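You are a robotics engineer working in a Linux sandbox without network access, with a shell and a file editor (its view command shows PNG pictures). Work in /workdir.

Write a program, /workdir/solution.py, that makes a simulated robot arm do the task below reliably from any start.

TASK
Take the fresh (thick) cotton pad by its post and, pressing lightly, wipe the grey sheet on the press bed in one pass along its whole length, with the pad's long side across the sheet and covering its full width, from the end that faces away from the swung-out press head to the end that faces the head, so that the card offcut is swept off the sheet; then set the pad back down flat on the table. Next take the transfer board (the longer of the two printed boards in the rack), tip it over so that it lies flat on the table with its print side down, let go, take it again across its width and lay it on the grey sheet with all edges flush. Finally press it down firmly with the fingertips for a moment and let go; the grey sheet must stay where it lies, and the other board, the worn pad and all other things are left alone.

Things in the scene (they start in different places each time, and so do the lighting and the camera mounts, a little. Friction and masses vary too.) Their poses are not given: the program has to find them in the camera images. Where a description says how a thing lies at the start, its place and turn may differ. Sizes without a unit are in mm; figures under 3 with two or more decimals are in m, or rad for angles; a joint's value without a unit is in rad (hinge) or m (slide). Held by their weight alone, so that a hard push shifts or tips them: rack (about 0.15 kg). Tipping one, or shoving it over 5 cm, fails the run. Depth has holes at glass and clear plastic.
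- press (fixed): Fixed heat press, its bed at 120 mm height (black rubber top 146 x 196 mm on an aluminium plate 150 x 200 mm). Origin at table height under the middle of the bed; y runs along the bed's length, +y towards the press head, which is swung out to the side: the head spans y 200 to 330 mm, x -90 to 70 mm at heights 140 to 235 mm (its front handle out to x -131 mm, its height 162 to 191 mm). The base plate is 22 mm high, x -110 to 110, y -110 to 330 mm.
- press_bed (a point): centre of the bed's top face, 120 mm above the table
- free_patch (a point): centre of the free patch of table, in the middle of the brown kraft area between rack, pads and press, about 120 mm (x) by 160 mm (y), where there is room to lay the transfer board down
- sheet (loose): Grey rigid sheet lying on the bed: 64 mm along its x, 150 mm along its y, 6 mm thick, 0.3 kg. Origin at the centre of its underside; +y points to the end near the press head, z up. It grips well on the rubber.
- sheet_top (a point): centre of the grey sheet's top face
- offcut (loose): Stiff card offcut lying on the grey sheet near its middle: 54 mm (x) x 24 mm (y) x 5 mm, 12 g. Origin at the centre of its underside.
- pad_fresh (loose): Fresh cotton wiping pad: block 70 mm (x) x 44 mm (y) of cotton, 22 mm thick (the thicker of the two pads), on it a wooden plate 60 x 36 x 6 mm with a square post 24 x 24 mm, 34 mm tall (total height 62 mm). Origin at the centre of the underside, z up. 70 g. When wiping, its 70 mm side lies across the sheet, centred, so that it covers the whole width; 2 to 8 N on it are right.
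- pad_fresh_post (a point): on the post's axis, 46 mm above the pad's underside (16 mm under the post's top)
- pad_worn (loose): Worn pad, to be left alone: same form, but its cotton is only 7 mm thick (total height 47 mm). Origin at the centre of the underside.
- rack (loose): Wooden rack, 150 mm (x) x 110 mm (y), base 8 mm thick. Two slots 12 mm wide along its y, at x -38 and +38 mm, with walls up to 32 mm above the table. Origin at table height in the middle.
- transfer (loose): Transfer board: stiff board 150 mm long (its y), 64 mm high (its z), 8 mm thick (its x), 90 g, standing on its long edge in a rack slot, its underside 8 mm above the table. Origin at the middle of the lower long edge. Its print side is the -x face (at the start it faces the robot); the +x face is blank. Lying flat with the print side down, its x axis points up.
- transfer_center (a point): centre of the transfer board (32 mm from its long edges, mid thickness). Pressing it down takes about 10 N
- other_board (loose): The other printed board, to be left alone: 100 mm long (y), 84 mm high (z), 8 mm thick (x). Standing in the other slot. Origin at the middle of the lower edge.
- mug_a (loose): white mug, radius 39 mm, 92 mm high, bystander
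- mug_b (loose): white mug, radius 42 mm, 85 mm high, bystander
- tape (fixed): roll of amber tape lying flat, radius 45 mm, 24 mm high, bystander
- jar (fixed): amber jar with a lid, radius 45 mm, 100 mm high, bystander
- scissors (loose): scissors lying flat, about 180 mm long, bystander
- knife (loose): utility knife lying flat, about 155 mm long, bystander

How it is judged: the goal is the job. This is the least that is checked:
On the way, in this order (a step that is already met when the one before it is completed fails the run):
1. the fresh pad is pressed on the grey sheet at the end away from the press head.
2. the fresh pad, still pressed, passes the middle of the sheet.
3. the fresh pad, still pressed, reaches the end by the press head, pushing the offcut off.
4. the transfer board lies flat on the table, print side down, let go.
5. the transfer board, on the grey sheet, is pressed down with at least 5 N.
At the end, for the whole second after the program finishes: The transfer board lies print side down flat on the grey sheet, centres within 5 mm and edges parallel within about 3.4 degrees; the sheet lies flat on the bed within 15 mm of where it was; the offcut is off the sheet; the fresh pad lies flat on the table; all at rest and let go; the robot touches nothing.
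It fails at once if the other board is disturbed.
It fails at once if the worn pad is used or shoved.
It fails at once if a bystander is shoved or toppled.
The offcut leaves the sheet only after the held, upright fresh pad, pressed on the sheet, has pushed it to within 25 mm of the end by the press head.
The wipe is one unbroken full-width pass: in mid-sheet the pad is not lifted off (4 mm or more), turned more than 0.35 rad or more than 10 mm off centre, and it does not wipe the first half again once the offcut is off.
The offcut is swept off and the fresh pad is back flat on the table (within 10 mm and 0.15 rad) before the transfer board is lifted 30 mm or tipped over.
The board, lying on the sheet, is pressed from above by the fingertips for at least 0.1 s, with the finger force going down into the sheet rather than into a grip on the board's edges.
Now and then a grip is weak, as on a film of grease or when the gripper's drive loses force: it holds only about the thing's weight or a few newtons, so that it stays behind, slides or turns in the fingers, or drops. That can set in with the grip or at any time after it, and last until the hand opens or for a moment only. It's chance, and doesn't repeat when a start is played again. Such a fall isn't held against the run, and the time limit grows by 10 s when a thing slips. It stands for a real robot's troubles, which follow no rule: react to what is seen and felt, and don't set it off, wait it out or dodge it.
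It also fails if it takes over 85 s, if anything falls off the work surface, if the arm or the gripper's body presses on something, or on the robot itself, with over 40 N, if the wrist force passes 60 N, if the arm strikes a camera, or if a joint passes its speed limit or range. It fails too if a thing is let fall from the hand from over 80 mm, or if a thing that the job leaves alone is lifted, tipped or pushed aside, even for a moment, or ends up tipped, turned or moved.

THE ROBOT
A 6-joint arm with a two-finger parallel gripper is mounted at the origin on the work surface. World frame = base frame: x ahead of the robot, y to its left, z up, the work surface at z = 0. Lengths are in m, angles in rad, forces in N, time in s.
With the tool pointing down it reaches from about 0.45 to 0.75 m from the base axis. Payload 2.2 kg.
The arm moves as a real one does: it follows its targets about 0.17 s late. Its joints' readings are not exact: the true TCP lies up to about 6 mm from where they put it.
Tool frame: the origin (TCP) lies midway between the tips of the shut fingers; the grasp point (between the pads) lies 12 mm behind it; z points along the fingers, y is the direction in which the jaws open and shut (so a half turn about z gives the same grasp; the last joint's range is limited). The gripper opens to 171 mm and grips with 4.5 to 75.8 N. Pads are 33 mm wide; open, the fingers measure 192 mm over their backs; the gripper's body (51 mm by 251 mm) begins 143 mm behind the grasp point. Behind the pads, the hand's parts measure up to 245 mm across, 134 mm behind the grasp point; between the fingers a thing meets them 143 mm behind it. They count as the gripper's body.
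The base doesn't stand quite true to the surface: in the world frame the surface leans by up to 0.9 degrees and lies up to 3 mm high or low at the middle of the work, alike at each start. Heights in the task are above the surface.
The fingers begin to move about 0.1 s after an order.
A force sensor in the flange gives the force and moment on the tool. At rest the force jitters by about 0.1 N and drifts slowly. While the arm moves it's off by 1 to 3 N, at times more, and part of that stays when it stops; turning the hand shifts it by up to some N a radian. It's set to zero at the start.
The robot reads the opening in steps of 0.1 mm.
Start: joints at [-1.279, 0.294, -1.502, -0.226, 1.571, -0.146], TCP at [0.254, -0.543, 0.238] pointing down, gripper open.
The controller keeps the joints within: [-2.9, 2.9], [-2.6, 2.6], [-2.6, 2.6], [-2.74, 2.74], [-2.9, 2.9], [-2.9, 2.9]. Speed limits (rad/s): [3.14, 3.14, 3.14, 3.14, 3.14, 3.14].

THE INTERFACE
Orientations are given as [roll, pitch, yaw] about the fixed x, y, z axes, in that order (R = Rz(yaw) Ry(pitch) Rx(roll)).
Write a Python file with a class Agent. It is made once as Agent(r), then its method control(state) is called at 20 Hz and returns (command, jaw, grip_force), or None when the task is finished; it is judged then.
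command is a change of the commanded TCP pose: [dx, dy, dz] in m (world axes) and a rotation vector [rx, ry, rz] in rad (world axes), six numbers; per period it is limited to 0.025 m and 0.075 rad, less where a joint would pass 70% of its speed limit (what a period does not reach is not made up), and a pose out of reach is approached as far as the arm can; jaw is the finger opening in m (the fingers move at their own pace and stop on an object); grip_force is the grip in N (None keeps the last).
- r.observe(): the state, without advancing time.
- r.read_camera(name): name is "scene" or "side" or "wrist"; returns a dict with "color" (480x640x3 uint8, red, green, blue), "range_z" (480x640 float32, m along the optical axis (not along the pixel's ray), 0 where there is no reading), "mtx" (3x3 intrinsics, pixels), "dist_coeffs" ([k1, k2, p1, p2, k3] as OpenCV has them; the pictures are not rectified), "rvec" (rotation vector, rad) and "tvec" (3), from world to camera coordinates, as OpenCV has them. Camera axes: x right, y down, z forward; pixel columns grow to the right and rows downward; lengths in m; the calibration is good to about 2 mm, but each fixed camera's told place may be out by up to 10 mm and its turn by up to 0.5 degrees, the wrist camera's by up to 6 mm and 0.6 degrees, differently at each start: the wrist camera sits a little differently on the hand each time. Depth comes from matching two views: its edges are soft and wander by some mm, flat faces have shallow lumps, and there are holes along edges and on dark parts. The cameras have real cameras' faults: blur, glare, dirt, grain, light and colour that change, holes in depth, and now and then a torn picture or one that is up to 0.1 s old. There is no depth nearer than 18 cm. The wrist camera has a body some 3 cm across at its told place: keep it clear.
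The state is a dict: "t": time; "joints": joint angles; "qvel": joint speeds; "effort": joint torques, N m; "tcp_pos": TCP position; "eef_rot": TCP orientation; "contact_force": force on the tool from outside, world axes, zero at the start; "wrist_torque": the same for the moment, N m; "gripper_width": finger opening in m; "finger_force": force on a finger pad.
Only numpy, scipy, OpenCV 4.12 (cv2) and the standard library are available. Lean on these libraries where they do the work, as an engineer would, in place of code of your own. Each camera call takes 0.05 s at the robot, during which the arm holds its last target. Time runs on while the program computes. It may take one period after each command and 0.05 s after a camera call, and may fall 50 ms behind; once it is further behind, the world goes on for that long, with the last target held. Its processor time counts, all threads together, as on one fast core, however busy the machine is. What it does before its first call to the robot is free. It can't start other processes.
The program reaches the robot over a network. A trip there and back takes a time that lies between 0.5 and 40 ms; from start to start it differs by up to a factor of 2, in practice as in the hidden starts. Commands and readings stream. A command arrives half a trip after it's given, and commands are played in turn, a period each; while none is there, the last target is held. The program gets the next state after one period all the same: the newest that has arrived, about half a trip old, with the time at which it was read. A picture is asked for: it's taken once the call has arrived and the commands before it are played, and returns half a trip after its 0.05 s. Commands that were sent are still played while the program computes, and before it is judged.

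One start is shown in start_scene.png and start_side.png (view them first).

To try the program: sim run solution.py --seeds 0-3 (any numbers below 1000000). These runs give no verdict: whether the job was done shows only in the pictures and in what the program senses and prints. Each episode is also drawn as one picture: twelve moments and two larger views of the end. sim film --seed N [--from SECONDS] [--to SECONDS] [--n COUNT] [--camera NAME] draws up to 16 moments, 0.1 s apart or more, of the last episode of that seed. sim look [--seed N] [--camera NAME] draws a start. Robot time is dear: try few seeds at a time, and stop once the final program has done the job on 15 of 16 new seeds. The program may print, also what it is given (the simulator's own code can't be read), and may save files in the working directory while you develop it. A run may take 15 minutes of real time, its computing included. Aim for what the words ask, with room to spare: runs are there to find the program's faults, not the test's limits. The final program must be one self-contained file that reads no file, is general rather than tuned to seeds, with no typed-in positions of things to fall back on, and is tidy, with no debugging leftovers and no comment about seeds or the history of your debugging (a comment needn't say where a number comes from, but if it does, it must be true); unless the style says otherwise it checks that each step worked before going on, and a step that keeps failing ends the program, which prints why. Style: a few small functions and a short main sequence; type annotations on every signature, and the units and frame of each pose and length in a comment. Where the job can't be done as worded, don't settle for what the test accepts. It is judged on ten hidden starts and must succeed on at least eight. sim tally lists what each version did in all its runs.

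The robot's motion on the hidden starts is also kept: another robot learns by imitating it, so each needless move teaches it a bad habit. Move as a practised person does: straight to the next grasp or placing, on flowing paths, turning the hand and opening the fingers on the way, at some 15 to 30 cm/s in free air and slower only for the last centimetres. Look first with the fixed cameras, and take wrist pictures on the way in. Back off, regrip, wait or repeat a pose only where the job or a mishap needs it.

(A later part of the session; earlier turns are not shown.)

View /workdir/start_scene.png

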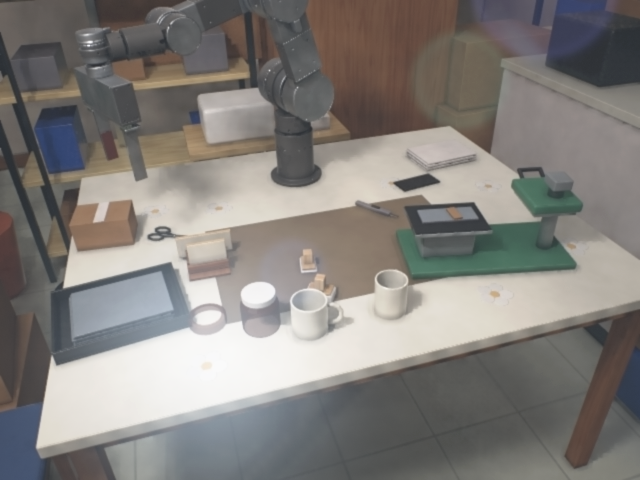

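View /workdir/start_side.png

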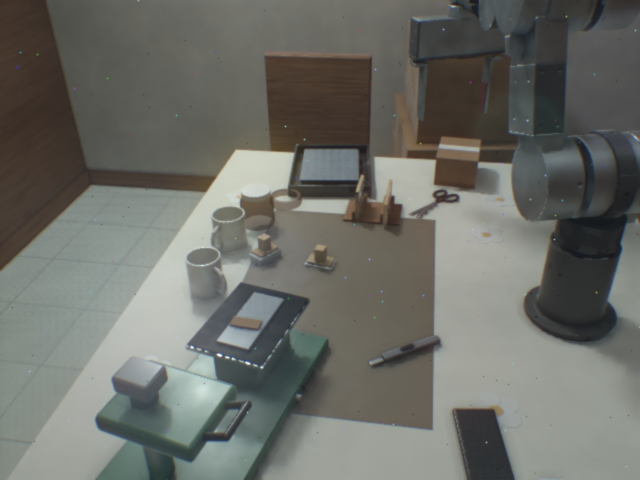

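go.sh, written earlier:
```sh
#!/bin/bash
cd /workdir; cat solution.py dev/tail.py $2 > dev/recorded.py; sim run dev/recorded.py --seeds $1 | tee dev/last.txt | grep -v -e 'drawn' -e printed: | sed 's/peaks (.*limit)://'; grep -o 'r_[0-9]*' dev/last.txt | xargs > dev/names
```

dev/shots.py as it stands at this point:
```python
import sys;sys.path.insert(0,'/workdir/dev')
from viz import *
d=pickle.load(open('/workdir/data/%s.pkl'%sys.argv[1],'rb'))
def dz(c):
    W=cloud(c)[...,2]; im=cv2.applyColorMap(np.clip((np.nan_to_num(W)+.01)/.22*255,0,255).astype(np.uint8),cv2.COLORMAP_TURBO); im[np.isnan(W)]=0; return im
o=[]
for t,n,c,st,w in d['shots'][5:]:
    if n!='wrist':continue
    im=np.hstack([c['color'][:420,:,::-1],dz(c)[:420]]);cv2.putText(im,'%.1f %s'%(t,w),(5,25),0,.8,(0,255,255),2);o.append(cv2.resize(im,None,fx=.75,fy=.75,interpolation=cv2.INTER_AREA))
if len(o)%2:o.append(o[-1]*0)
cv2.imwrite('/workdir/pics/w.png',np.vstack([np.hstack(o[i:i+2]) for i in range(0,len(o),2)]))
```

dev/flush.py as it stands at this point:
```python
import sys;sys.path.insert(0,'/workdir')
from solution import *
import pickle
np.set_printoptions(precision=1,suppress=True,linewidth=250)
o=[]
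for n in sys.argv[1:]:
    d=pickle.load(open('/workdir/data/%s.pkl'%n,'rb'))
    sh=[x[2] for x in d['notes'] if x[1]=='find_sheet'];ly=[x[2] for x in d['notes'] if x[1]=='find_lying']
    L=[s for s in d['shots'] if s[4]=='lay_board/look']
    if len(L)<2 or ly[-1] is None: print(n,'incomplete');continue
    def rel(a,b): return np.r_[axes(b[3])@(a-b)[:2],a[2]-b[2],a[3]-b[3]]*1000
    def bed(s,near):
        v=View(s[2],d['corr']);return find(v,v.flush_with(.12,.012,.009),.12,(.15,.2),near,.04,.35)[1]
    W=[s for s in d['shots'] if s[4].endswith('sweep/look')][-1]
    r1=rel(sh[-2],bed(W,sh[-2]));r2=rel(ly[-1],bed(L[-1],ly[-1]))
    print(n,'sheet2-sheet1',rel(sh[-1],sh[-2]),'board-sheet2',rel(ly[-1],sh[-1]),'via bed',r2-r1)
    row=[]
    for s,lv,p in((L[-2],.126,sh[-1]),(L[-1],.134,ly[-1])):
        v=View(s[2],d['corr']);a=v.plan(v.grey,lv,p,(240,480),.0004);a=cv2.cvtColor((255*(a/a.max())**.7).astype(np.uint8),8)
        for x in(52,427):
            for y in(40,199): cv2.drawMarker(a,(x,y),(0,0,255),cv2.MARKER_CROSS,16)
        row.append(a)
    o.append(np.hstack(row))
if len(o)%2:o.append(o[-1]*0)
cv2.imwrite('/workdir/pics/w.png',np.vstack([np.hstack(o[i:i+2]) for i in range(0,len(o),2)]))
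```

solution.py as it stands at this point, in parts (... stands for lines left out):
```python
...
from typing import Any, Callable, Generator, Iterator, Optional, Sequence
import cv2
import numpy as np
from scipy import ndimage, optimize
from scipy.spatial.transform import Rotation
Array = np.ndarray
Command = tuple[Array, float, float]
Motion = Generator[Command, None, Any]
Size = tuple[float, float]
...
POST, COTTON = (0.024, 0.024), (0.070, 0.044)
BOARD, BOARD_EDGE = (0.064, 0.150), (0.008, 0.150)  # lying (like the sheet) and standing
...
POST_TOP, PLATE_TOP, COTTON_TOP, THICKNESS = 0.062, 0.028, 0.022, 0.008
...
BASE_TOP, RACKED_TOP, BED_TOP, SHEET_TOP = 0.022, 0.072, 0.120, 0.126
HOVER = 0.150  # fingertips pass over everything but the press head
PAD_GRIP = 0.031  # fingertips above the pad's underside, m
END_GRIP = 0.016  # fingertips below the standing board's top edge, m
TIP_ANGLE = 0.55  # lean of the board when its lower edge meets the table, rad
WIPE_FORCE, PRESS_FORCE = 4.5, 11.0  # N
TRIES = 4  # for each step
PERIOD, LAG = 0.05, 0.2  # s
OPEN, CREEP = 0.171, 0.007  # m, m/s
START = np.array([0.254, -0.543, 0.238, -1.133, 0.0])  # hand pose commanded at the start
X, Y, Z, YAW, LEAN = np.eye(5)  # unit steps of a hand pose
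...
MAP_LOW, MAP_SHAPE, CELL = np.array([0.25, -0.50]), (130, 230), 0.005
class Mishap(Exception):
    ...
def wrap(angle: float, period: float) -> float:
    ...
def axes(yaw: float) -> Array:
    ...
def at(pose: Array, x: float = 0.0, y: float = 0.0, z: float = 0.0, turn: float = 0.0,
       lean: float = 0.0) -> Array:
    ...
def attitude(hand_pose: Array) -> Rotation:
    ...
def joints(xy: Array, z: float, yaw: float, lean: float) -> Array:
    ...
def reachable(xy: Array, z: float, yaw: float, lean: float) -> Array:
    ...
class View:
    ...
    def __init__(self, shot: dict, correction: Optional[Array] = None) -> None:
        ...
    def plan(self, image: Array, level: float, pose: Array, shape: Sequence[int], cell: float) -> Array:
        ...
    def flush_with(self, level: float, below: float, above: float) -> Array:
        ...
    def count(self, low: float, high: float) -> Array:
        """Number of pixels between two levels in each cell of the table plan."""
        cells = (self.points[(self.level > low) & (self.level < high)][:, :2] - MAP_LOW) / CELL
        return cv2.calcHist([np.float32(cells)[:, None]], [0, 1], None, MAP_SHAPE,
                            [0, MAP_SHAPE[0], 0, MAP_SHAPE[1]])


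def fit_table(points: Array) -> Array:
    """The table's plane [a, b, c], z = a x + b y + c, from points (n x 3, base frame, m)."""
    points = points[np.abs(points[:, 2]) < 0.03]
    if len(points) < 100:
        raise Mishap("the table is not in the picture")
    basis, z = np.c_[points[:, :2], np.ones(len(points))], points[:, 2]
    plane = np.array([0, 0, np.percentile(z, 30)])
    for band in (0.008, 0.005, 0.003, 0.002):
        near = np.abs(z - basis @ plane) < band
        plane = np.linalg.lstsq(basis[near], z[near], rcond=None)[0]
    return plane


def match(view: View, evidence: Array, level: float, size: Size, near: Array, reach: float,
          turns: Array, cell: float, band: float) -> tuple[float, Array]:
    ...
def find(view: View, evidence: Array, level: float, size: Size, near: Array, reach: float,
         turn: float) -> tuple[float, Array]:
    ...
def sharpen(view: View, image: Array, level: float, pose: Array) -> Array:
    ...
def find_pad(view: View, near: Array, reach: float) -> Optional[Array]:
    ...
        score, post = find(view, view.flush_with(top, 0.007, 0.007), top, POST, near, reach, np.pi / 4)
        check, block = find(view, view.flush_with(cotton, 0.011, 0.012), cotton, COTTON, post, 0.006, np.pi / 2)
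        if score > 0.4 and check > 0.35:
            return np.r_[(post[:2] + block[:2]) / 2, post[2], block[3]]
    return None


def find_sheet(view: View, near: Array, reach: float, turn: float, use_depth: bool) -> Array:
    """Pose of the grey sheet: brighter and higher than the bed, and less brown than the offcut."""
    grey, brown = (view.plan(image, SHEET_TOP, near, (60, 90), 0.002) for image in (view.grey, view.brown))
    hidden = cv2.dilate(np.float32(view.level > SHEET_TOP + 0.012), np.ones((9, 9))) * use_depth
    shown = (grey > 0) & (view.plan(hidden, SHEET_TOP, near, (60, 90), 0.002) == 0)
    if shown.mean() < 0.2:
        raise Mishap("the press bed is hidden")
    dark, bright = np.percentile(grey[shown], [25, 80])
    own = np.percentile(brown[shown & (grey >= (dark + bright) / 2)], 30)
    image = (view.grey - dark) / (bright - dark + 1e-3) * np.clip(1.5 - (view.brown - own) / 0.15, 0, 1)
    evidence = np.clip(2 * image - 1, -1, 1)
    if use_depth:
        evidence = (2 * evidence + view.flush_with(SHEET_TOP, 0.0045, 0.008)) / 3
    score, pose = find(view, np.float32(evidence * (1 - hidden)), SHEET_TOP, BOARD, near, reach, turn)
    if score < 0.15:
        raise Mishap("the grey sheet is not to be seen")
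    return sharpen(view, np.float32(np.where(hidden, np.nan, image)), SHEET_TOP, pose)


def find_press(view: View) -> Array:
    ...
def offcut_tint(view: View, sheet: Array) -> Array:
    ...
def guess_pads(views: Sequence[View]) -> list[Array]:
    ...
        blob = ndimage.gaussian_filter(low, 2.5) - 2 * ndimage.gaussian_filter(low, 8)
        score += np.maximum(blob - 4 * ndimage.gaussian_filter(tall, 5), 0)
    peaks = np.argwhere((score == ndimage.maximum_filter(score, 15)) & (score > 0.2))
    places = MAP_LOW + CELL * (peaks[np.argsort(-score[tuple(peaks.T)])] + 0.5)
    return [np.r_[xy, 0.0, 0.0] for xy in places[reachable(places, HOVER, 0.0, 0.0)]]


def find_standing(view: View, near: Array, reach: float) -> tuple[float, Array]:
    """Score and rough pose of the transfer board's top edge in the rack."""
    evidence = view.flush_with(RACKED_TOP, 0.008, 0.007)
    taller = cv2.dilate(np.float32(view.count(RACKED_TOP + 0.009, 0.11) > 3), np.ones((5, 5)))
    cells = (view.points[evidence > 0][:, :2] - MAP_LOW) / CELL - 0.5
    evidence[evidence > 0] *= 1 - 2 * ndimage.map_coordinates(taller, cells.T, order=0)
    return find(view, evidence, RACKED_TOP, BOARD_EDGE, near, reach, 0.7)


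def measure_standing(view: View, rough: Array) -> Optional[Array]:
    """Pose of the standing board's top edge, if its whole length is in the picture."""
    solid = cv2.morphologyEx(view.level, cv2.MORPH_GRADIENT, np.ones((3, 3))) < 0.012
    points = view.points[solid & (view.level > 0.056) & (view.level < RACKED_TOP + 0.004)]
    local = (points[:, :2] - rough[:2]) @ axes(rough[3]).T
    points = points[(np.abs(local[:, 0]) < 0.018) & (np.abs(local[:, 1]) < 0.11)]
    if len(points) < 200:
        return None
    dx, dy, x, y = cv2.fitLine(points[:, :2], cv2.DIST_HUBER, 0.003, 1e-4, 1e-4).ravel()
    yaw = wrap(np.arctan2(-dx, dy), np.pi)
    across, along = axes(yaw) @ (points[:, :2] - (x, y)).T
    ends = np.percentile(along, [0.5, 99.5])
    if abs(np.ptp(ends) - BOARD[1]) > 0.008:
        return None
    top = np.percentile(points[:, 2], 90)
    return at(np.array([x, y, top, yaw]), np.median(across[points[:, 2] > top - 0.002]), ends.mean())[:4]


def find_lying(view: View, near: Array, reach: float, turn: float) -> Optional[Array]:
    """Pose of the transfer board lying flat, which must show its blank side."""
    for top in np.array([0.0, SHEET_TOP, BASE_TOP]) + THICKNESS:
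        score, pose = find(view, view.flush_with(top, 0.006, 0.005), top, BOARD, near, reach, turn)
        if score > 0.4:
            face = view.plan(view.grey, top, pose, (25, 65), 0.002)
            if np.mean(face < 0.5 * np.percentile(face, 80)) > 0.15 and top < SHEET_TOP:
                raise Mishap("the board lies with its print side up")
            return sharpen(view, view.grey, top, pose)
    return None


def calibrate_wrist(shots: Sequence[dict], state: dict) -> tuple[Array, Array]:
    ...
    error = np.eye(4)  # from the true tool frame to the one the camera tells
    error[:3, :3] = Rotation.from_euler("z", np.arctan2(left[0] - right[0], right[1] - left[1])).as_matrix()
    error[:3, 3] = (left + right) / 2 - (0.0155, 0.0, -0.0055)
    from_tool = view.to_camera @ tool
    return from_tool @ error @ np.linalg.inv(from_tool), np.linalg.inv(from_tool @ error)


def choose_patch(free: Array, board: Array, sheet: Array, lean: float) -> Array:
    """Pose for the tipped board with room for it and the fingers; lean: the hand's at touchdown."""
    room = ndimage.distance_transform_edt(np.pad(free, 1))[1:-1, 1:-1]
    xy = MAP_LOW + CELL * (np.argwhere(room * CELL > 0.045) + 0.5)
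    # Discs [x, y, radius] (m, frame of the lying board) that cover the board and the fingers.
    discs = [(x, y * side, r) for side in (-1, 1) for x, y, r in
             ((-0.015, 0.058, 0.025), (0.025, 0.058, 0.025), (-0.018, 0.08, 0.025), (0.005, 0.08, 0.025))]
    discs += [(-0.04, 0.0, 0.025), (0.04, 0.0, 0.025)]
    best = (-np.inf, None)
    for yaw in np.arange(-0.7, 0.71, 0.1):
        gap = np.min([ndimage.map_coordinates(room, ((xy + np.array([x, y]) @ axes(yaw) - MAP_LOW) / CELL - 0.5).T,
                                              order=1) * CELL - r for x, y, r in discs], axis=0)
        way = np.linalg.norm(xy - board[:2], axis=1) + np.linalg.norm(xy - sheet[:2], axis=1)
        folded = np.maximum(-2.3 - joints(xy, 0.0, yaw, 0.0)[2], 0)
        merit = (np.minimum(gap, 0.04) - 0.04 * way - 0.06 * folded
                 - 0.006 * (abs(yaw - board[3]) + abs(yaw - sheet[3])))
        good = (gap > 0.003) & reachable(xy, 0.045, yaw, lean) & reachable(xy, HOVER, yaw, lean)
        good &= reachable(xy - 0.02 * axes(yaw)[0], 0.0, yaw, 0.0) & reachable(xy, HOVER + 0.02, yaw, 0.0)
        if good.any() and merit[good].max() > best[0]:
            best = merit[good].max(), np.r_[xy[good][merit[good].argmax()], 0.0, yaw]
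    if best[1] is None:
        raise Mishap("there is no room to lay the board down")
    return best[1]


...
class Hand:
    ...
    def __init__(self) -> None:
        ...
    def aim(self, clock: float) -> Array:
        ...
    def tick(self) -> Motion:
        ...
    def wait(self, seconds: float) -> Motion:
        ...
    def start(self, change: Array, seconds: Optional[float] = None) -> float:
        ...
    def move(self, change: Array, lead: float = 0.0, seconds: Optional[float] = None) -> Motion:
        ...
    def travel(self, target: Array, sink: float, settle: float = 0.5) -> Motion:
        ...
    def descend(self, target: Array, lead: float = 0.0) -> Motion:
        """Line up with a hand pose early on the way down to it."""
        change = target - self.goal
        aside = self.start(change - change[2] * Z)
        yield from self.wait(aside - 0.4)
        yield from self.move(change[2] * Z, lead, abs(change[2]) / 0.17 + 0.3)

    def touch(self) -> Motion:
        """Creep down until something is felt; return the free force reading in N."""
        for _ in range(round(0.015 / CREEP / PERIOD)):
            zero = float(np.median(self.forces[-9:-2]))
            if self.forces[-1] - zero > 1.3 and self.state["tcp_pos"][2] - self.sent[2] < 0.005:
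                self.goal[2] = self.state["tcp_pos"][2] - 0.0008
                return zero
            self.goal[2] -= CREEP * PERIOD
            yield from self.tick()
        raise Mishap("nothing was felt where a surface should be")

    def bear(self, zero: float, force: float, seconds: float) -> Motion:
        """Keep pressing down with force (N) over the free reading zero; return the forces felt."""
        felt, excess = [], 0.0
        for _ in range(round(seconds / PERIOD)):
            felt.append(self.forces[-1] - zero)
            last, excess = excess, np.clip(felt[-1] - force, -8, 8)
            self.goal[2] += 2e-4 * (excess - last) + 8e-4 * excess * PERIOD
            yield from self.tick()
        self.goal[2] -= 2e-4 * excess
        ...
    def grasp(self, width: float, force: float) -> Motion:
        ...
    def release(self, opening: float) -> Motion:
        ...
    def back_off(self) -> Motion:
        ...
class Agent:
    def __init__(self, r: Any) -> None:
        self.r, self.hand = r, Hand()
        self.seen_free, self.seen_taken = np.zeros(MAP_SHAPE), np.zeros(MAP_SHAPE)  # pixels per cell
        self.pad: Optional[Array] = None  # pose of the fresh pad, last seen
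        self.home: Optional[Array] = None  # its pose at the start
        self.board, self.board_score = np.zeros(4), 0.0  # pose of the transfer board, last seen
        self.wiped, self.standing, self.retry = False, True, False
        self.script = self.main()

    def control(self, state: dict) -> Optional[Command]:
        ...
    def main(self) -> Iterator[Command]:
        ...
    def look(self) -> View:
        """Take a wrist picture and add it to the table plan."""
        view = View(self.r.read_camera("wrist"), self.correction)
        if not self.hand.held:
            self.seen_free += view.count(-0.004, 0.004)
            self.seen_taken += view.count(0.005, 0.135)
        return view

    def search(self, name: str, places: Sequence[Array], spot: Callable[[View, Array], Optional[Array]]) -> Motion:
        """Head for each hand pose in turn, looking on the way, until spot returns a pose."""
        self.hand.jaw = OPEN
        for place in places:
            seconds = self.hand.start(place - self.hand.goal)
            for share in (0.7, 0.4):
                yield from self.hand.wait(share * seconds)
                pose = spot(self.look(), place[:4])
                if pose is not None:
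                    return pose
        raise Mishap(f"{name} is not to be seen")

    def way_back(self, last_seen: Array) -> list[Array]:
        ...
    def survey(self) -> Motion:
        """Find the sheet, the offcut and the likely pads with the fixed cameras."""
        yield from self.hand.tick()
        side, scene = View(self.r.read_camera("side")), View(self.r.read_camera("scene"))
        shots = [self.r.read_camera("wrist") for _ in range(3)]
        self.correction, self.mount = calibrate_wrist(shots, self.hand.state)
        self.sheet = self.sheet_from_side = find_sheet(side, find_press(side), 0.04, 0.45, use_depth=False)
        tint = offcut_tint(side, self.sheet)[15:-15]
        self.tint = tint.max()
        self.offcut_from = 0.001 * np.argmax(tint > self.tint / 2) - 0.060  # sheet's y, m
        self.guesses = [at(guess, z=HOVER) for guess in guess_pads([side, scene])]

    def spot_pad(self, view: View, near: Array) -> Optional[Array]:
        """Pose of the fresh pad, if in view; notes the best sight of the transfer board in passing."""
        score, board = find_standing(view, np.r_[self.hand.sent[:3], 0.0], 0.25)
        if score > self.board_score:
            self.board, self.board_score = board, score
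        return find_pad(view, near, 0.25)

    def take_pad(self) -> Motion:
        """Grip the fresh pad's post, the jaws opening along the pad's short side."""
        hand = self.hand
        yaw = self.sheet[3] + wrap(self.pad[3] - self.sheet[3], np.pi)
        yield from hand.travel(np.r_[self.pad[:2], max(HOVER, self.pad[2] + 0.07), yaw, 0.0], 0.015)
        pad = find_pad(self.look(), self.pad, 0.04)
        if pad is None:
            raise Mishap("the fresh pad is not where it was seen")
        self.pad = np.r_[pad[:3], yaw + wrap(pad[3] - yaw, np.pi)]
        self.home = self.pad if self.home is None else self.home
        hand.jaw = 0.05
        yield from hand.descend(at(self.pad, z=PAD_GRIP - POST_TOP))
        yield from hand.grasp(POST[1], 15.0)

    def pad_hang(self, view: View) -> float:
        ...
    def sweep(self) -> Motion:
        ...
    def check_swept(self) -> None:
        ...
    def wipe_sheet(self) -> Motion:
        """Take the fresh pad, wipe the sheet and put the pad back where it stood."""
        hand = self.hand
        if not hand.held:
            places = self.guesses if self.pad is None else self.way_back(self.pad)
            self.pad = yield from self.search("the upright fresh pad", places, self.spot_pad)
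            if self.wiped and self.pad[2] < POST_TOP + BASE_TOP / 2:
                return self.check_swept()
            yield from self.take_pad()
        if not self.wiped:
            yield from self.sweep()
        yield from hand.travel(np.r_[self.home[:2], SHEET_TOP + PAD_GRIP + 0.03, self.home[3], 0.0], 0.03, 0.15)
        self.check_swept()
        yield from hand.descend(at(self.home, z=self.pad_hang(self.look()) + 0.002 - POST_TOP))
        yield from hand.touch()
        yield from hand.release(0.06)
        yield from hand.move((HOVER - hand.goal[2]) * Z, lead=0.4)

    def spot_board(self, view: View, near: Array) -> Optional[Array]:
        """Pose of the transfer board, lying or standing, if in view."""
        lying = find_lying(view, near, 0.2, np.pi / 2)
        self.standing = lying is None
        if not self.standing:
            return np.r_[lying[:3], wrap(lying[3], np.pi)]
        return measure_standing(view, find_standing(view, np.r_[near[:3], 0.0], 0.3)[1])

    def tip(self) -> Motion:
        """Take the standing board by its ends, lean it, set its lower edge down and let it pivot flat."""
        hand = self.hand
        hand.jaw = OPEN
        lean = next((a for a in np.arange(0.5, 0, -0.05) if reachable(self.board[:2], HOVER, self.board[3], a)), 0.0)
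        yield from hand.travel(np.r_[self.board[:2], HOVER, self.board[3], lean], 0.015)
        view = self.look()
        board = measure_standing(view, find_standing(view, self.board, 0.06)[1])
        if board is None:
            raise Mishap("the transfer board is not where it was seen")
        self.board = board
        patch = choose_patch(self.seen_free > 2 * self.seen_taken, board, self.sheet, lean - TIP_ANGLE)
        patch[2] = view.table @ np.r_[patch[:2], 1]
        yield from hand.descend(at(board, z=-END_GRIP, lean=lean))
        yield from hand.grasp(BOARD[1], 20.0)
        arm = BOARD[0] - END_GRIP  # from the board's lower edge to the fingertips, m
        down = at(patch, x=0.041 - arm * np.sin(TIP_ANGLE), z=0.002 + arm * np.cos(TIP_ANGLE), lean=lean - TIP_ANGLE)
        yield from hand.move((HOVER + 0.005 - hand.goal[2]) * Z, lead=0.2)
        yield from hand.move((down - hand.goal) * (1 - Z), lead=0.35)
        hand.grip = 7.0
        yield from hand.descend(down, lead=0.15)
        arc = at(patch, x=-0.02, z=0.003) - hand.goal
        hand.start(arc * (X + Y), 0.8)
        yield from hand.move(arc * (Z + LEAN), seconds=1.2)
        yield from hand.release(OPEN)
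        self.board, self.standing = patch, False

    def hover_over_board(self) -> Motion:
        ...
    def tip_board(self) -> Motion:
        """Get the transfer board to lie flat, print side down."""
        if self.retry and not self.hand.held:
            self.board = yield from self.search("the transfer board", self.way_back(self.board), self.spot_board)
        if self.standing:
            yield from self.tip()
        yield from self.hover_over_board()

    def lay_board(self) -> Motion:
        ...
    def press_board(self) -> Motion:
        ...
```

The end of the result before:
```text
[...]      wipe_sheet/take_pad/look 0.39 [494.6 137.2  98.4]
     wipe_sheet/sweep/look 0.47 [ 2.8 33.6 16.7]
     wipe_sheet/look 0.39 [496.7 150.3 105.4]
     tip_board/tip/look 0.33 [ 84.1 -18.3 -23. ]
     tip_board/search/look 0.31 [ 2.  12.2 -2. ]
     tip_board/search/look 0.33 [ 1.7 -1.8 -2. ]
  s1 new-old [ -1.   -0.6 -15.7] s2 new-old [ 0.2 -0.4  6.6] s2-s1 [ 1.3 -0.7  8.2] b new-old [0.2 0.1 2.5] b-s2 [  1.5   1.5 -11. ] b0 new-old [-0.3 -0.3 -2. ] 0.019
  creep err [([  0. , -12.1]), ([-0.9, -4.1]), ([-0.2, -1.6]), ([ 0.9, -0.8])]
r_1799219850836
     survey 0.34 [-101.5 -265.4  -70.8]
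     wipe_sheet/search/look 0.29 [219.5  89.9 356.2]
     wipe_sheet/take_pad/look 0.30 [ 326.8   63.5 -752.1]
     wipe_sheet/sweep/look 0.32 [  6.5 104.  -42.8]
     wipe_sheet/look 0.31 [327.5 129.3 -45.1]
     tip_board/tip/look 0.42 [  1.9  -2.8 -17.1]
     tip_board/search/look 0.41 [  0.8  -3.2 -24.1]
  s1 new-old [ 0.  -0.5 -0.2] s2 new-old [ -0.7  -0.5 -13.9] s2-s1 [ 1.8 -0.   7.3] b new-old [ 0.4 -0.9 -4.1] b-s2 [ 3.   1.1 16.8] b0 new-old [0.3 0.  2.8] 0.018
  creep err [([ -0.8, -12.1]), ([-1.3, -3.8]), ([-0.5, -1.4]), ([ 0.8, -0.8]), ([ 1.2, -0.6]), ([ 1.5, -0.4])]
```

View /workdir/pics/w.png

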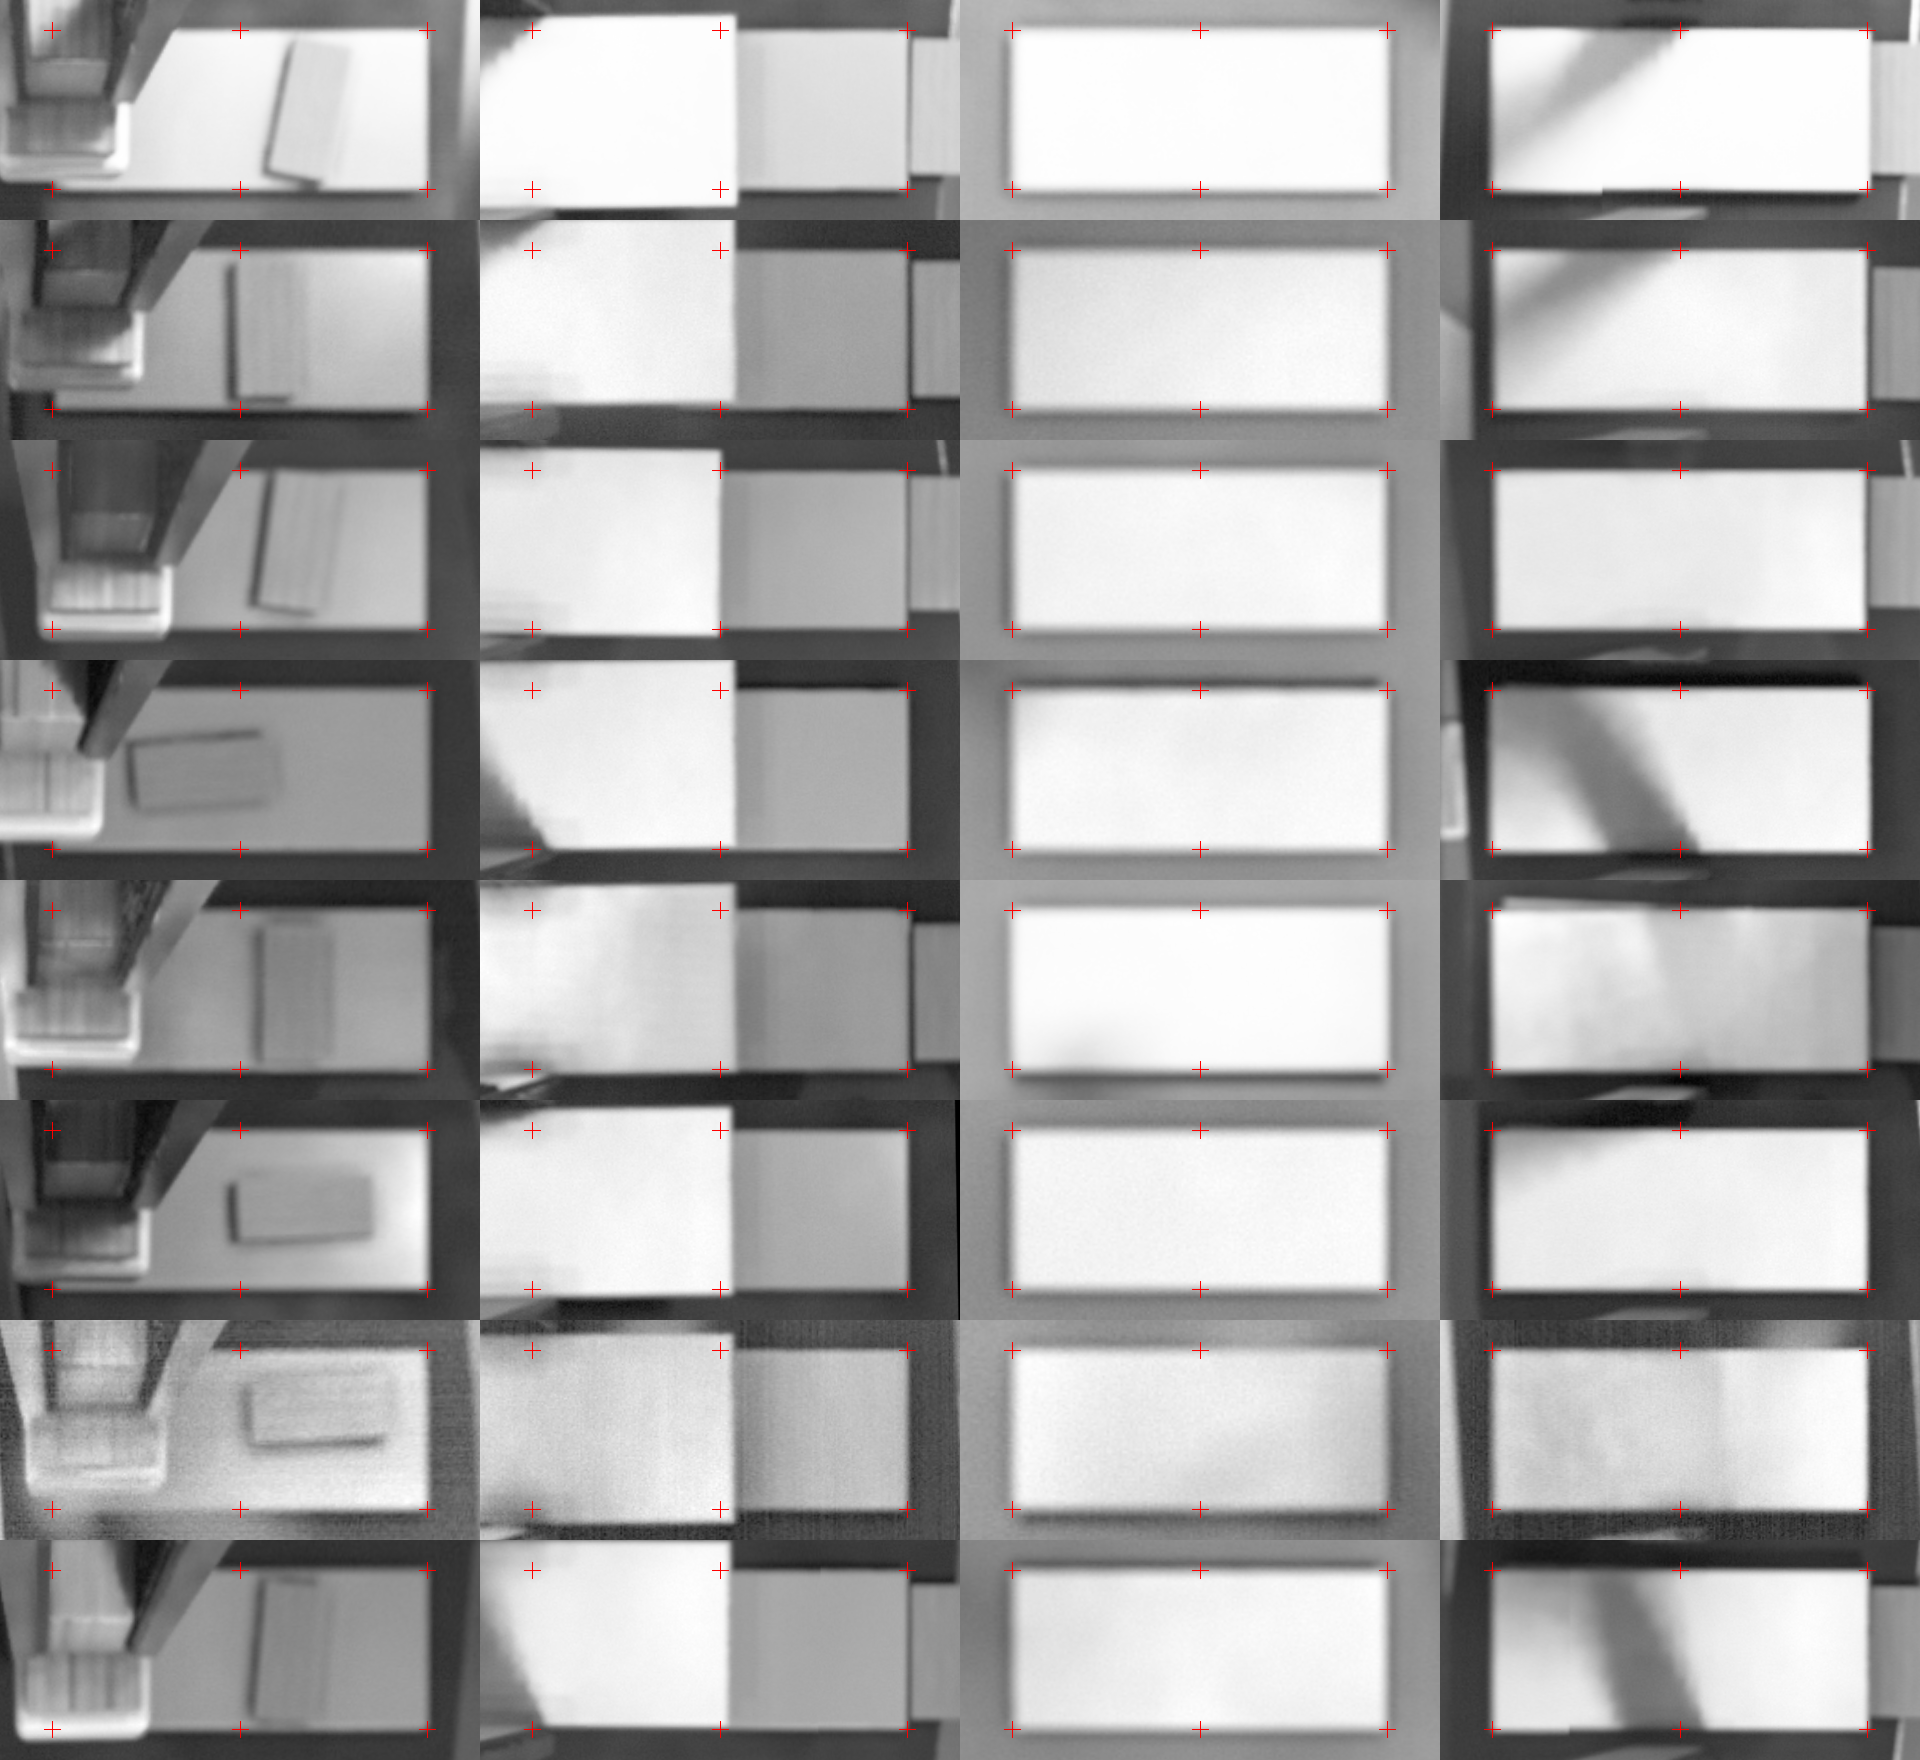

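```bash
cd /workdir; python3 - <<'E'
s=open('solution.py').read()
def rep(a,b,n=1):
    global s
    assert s.count(a)>=1,a
    s=s.replace(a,b)
def between(a,b,new):
    global s
    i=s.index(a); j=s.index(b,i) if b else len(s)
    s=s[:i]+new+s[j:]
between('def find_standing(','    solid = ','''def find_standing(counts: Array) -> Optional[Array]:
    """Rough pose of the standing transfer board: the longest thin thing of just its height."""
    _, _, edge, taller = counts > 2
    labels, n = ndimage.label(edge & ~ndimage.binary_dilation(taller, np.ones((5, 5))), np.ones((3, 3)))
    best = (0.04, None)
    for label in range(1, n + 1):
        centre, (a, b), angle = cv2.minAreaRect(np.float32(MAP_LOW + CELL * (np.argwhere(labels == label) + 0.5)))
        if best[0] < max(a, b) < 0.18 and min(a, b) < 0.03:
            best = max(a, b), np.r_[centre, RACKED_TOP, wrap(np.radians(angle + 90 * (a > b)), np.pi)]
    return best[1]


def measure_standing(view: View) -> Optional[Array]:
    """Pose of the standing board's top edge, if its whole length is in the picture."""
    rough = find_standing(view.counts())
    if rough is None:
        return None
''')
rep('''    if len(points) < 200:
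        return None
''','''    if len(points) < 100:
        return None
''')
rep('''                            [0, MAP_SHAPE[0], 0, MAP_SHAPE[1]])
''','''                            [0, MAP_SHAPE[0], 0, MAP_SHAPE[1]])

    def counts(self) -> Array:
        """Table plans of bare table, of things on it, of the racked board's height and of taller things."""
        bands = ((-0.004, 0.004), (0.005, 0.135), (0.055, RACKED_TOP + 0.004), (RACKED_TOP + 0.009, 0.11))
        return np.array([self.count(*band) for band in bands])
''')
rep("self.seen_free, self.seen_taken = np.zeros(MAP_SHAPE), np.zeros(MAP_SHAPE)  # pixels per cell","self.seen = np.zeros((4, *MAP_SHAPE))  # sum of the wrist pictures' table plans")
rep('''            self.seen_free += view.count(-0.004, 0.004)
            self.seen_taken += view.count(0.005, 0.135)
''','''            self.seen += view.counts()
''')
rep("self.board, self.board_score = np.zeros(4), 0.0  #","self.board: Optional[Array] = None  #")
between("    def spot_pad(","    def take_pad(","")
rep("places, self.spot_pad)","places, lambda view, near: find_pad(view, near, 0.3))")
rep("for share in (0.7, 0.4):","for share in (0.45, 0.25, 0.4):")
rep("return measure_standing(view, find_standing(view, np.r_[near[:3], 0.0], 0.3)[1])","return find_standing(view.counts())")
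rep("measure_standing(view, find_standing(view, self.board, 0.06)[1])","measure_standing(view)")
rep("self.seen_free > 2 * self.seen_taken","self.seen[0] > 2 * self.seen[1]")
rep('''        if self.retry and not self.hand.held:
            self.board = yield from self.search("the transfer board", self.way_back(self.board), self.spot_board)
''','''        if not self.retry:
            self.board = find_standing(self.seen)
        if self.retry or self.board is None:
            places = self.way_back(START if self.board is None else self.board)
            self.board = yield from self.search("the transfer board", places, self.spot_board)
''')
between('    def touch(self)','    def bear(','''    def touch(self) -> Motion:
        """Creep straight down until something is felt; return the free force reading in N."""
        spot = self.goal[:2].copy()
        for _ in range(round(0.015 / CREEP / PERIOD)):
            zero, tcp = float(np.median(self.forces[-9:-2])), self.state["tcp_pos"]
            if self.forces[-1] - zero > 1.9:
                self.goal[2] = tcp[2] - 0.0008
                return zero
            if np.linalg.norm(tcp[:2] - spot) < 0.002:
                self.goal[:2] += 0.2 * (spot - tcp[:2])
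            self.goal[2] -= CREEP * PERIOD
            yield from self.tick()
        raise Mishap("nothing was felt where a surface should be")

''')
open('solution.py','w').write(s)
E
cat > dev/sum.py <<'E'
import sys;sys.path.insert(0,'/workdir')
from solution import *
import pickle,itertools
np.set_printoptions(precision=1,suppress=True,linewidth=250)
def rel(a,b): return np.r_[axes(b[3])@(a-b)[:2],wrap(a[3]-b[3],np.pi)]*1000
for n in sys.argv[1:]:
  d=pickle.load(open('/workdir/data/%s.pkl'%n,'rb'));L=d['log']
  N=lambda k:[x[2] for x in d['notes'] if x[1]==k and x[2] is not None]
  try:
    F=np.array([l[0]['contact_force'][2] for l in L]);Zm=np.array([l[0]['tcp_pos'][2] for l in L])*1000
    o={}
    for w,g in itertools.groupby(range(len(L)),lambda i:L[i][4]):
        g=list(g);b=g[-1]
        if w.endswith('touch'): z=np.median(F[b-8:b-1]);o[w]=(len(g)*.05,Zm[b+1],(F[b:b+6]-z).max())
        if w.endswith('sweep/bear'): wf=F[g][4:]-z
        if w=='press_board/bear': pf=F[g]-z
    tip=[i for i,l in enumerate(L) if '/tip/' in l[4] and l[3]<8]
    sh,ly=N('find_sheet'),N('find_lying')
    weak=[(round(l[0]['t'],2),round(l[0]['finger_force'],1)) for l,p in zip(L[4:],L) if l[2]==0 and p[2]==0 and l[3]==p[3] and 'grasp' not in l[4] and l[0]['finger_force']<.8*l[3]]
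    print(n,'rack rough',rel(N('find_standing')[0],N('measure_standing')[0]).round(),'patch',N('choose_patch')[0][[0,1,3]].round(2).tolist(),'landed',rel(ly[0],N('choose_patch')[-1]),'tipF %.1f'%F[tip].max(),'maxF %.1f'%F.max())
    print('      wipe %.1f..%.1f'%(wf.min(),wf.max()),'press %.1f'%pf.max(),'dz %.1f'%(o['press_board/touch'][1]-ly[-1][2]*1000),'touch',[(round(v[0],2),round(float(v[2]),1)) for v in o.values()],'s2-s1',rel(sh[-1],sh[-2]),'FLUSH',rel(ly[-1],sh[-1]),'elbow %.2f'%min(l[0]['joints'][2] for l in L),weak[:2])
  except Exception as e: print(n,'incomplete',repr(e))
E
dev/go.sh 6-13; python3 dev/sum.py $(cat dev/names)
```

```text
seed 6: ran (35.13 s, 0.11 s of it while the program computed)
   {'wrist_N': 10.6, 'joint_speed': 0.45}
    saved r_1799220013124 t=33.7
seed 7: ran (36.76 s, 0.24 s of it while the program computed)
   {'wrist_N': 11.23, 'joint_speed': 0.56}
    18.6 s, tip_board: it slipped out of the fingers
    saved r_1799220020694 t=35.3
seed 8: ran (35.14 s, 0.07 s of it while the program computed)
   {'wrist_N': 11.14, 'joint_speed': 0.46}
    saved r_1799220016461 t=33.7
seed 9: ran (34.47 s, 0.1 s of it while the program computed)
   {'wrist_N': 11.24, 'joint_speed': 0.44}
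    saved r_1799220015237 t=33.0
seed 10: ran (35.88 s)
   {'wrist_N': 10.63, 'joint_speed': 0.52}
    saved r_1799220045413 t=34.4
seed 11: ran (37.3 s, 0.05 s of it while the program computed)
   {'wrist_N': 10.52, 'joint_speed': 0.57}
    6.1 s, wipe_sheet: it slipped out of the fingers
    saved r_1799220057592 t=35.9
seed 12: ran (32.32 s)
   {'wrist_N': 11.14, 'joint_speed': 0.43}
    saved r_1799220046686 t=30.9
seed 13: ran (34.53 s, 0.11 s of it while the program computed)
   {'wrist_N': 10.71, 'joint_speed': 0.51}
    saved r_1799220052985 t=33.1
8 run
r_1799220013124 rack rough [ -2.   0. -32.] patch [0.62, -0.2, -0.1] landed [-0.4 -2.8 -3.7] tipF 3.4 maxF 10.6
      wipe 3.1..6.1 press 10.5 dz 0.6 touch [(0.5, 4.3), (0.7, 6.3), (0.6, 8.7), (0.5, 8.3)] s2-s1 [ 1.3 -0.7  4.4] FLUSH [ 1.5  2.4 -2.9] elbow -2.04 []
r_1799220020694 rack rough [ -4. -26.  26.] patch [0.44, -0.11, -0.7] landed [ 1.4 -2.2  5.4] tipF 3.2 maxF 11.0
      wipe 4.3..6.8 press 10.5 dz -0.5 touch [(0.6, 4.9), (0.75, 8.1), (0.6, 3.5), (0.7, 8.3)] s2-s1 [ 1.4 -0.2  0.7] FLUSH [ 1.   2.1 -0.1] elbow -2.49 [(18.39, 8.9), (18.44, 7.1)]
r_1799220016461 rack rough [ -1. -42.   3.] patch [0.58, -0.27, -0.2] landed [ 2.2 -2.5  1.9] tipF 3.4 maxF 10.9
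      wipe 4.0..6.4 press 10.4 dz -0.1 touch [(0.45, 6.4), (0.6, 4.8), (0.5, 5.7), (0.65, 8.0)] s2-s1 [ 1.9  0.1 -1.5] FLUSH [ 1.7  1.4 -0.4] elbow -1.82 []
r_1799220015237 rack rough [ -2.  36. -48.] patch [0.59, -0.31, -0.2] landed [ 0.  -0.6  0.3] tipF 2.6 maxF 10.3
      wipe 3.1..7.4 press 10.2 dz -0.1 touch [(0.45, 4.4), (0.7, 5.4), (0.55, 4.9), (0.65, 7.4)] s2-s1 [ 0.9  0.6 -1.6] FLUSH [1.1 0.4 0.7] elbow -1.88 []
r_1799220045413 rack rough [-2. -0.  3.] patch [0.46, -0.05, 0.3] landed [-1.4 -1.6  1. ] tipF 2.2 maxF 10.7
      wipe 3.8..6.7 press 10.7 dz 1.0 touch [(0.55, 6.1), (0.75, 8.0), (0.65, 3.3), (0.45, 8.7)] s2-s1 [ 0.4 -0.5 -6.1] FLUSH [ 0.3  2.1 -1.6] elbow -2.44 []
r_1799220057592 rack rough [-3.  1. -6.] patch [0.61, 0.03, -0.7] landed [ 2.9 -1.8  2.7] tipF 2.5 maxF 11.1
      wipe 4.5..7.3 press 10.5 dz -0.5 touch [(0.5, 4.9), (0.65, 5.5), (0.55, 6.1), (0.65, 8.9)] s2-s1 [ 1.1  1.  -1.9] FLUSH [1.8 1.5 0.6] elbow -2.27 [(5.74, 7.5), (5.79, 6.1)]
r_1799220046686 rack rough [ -2. -40.  29.] patch [0.44, -0.03, 0.5] landed [ 0.2 -2.3  1.2] tipF 2.6 maxF 11.0
      wipe 3.5..5.9 press 10.4 dz -0.0 touch [(0.45, 5.1), (0.55, 4.4), (0.6, 5.6), (0.65, 8.7)] s2-s1 [ 1.5 -0.9 -3.9] FLUSH [ 1.5  1.8 -3.6] elbow -2.49 []
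r_1799220052985 rack rough [ -1.  12. -41.] patch [0.59, -0.31, -0.3] landed [ 1.  -0.8  0.2] tipF 4.1 maxF 11.0
      wipe 3.2..7.1 press 10.6 dz -0.8 touch [(0.55, 7.5), (0.7, 8.6), (0.65, 6.7), (0.75, 8.4)] s2-s1 [ 0.9  0.4 -3.1] FLUSH [1.2 0.5 0.7] elbow -1.94 []
```

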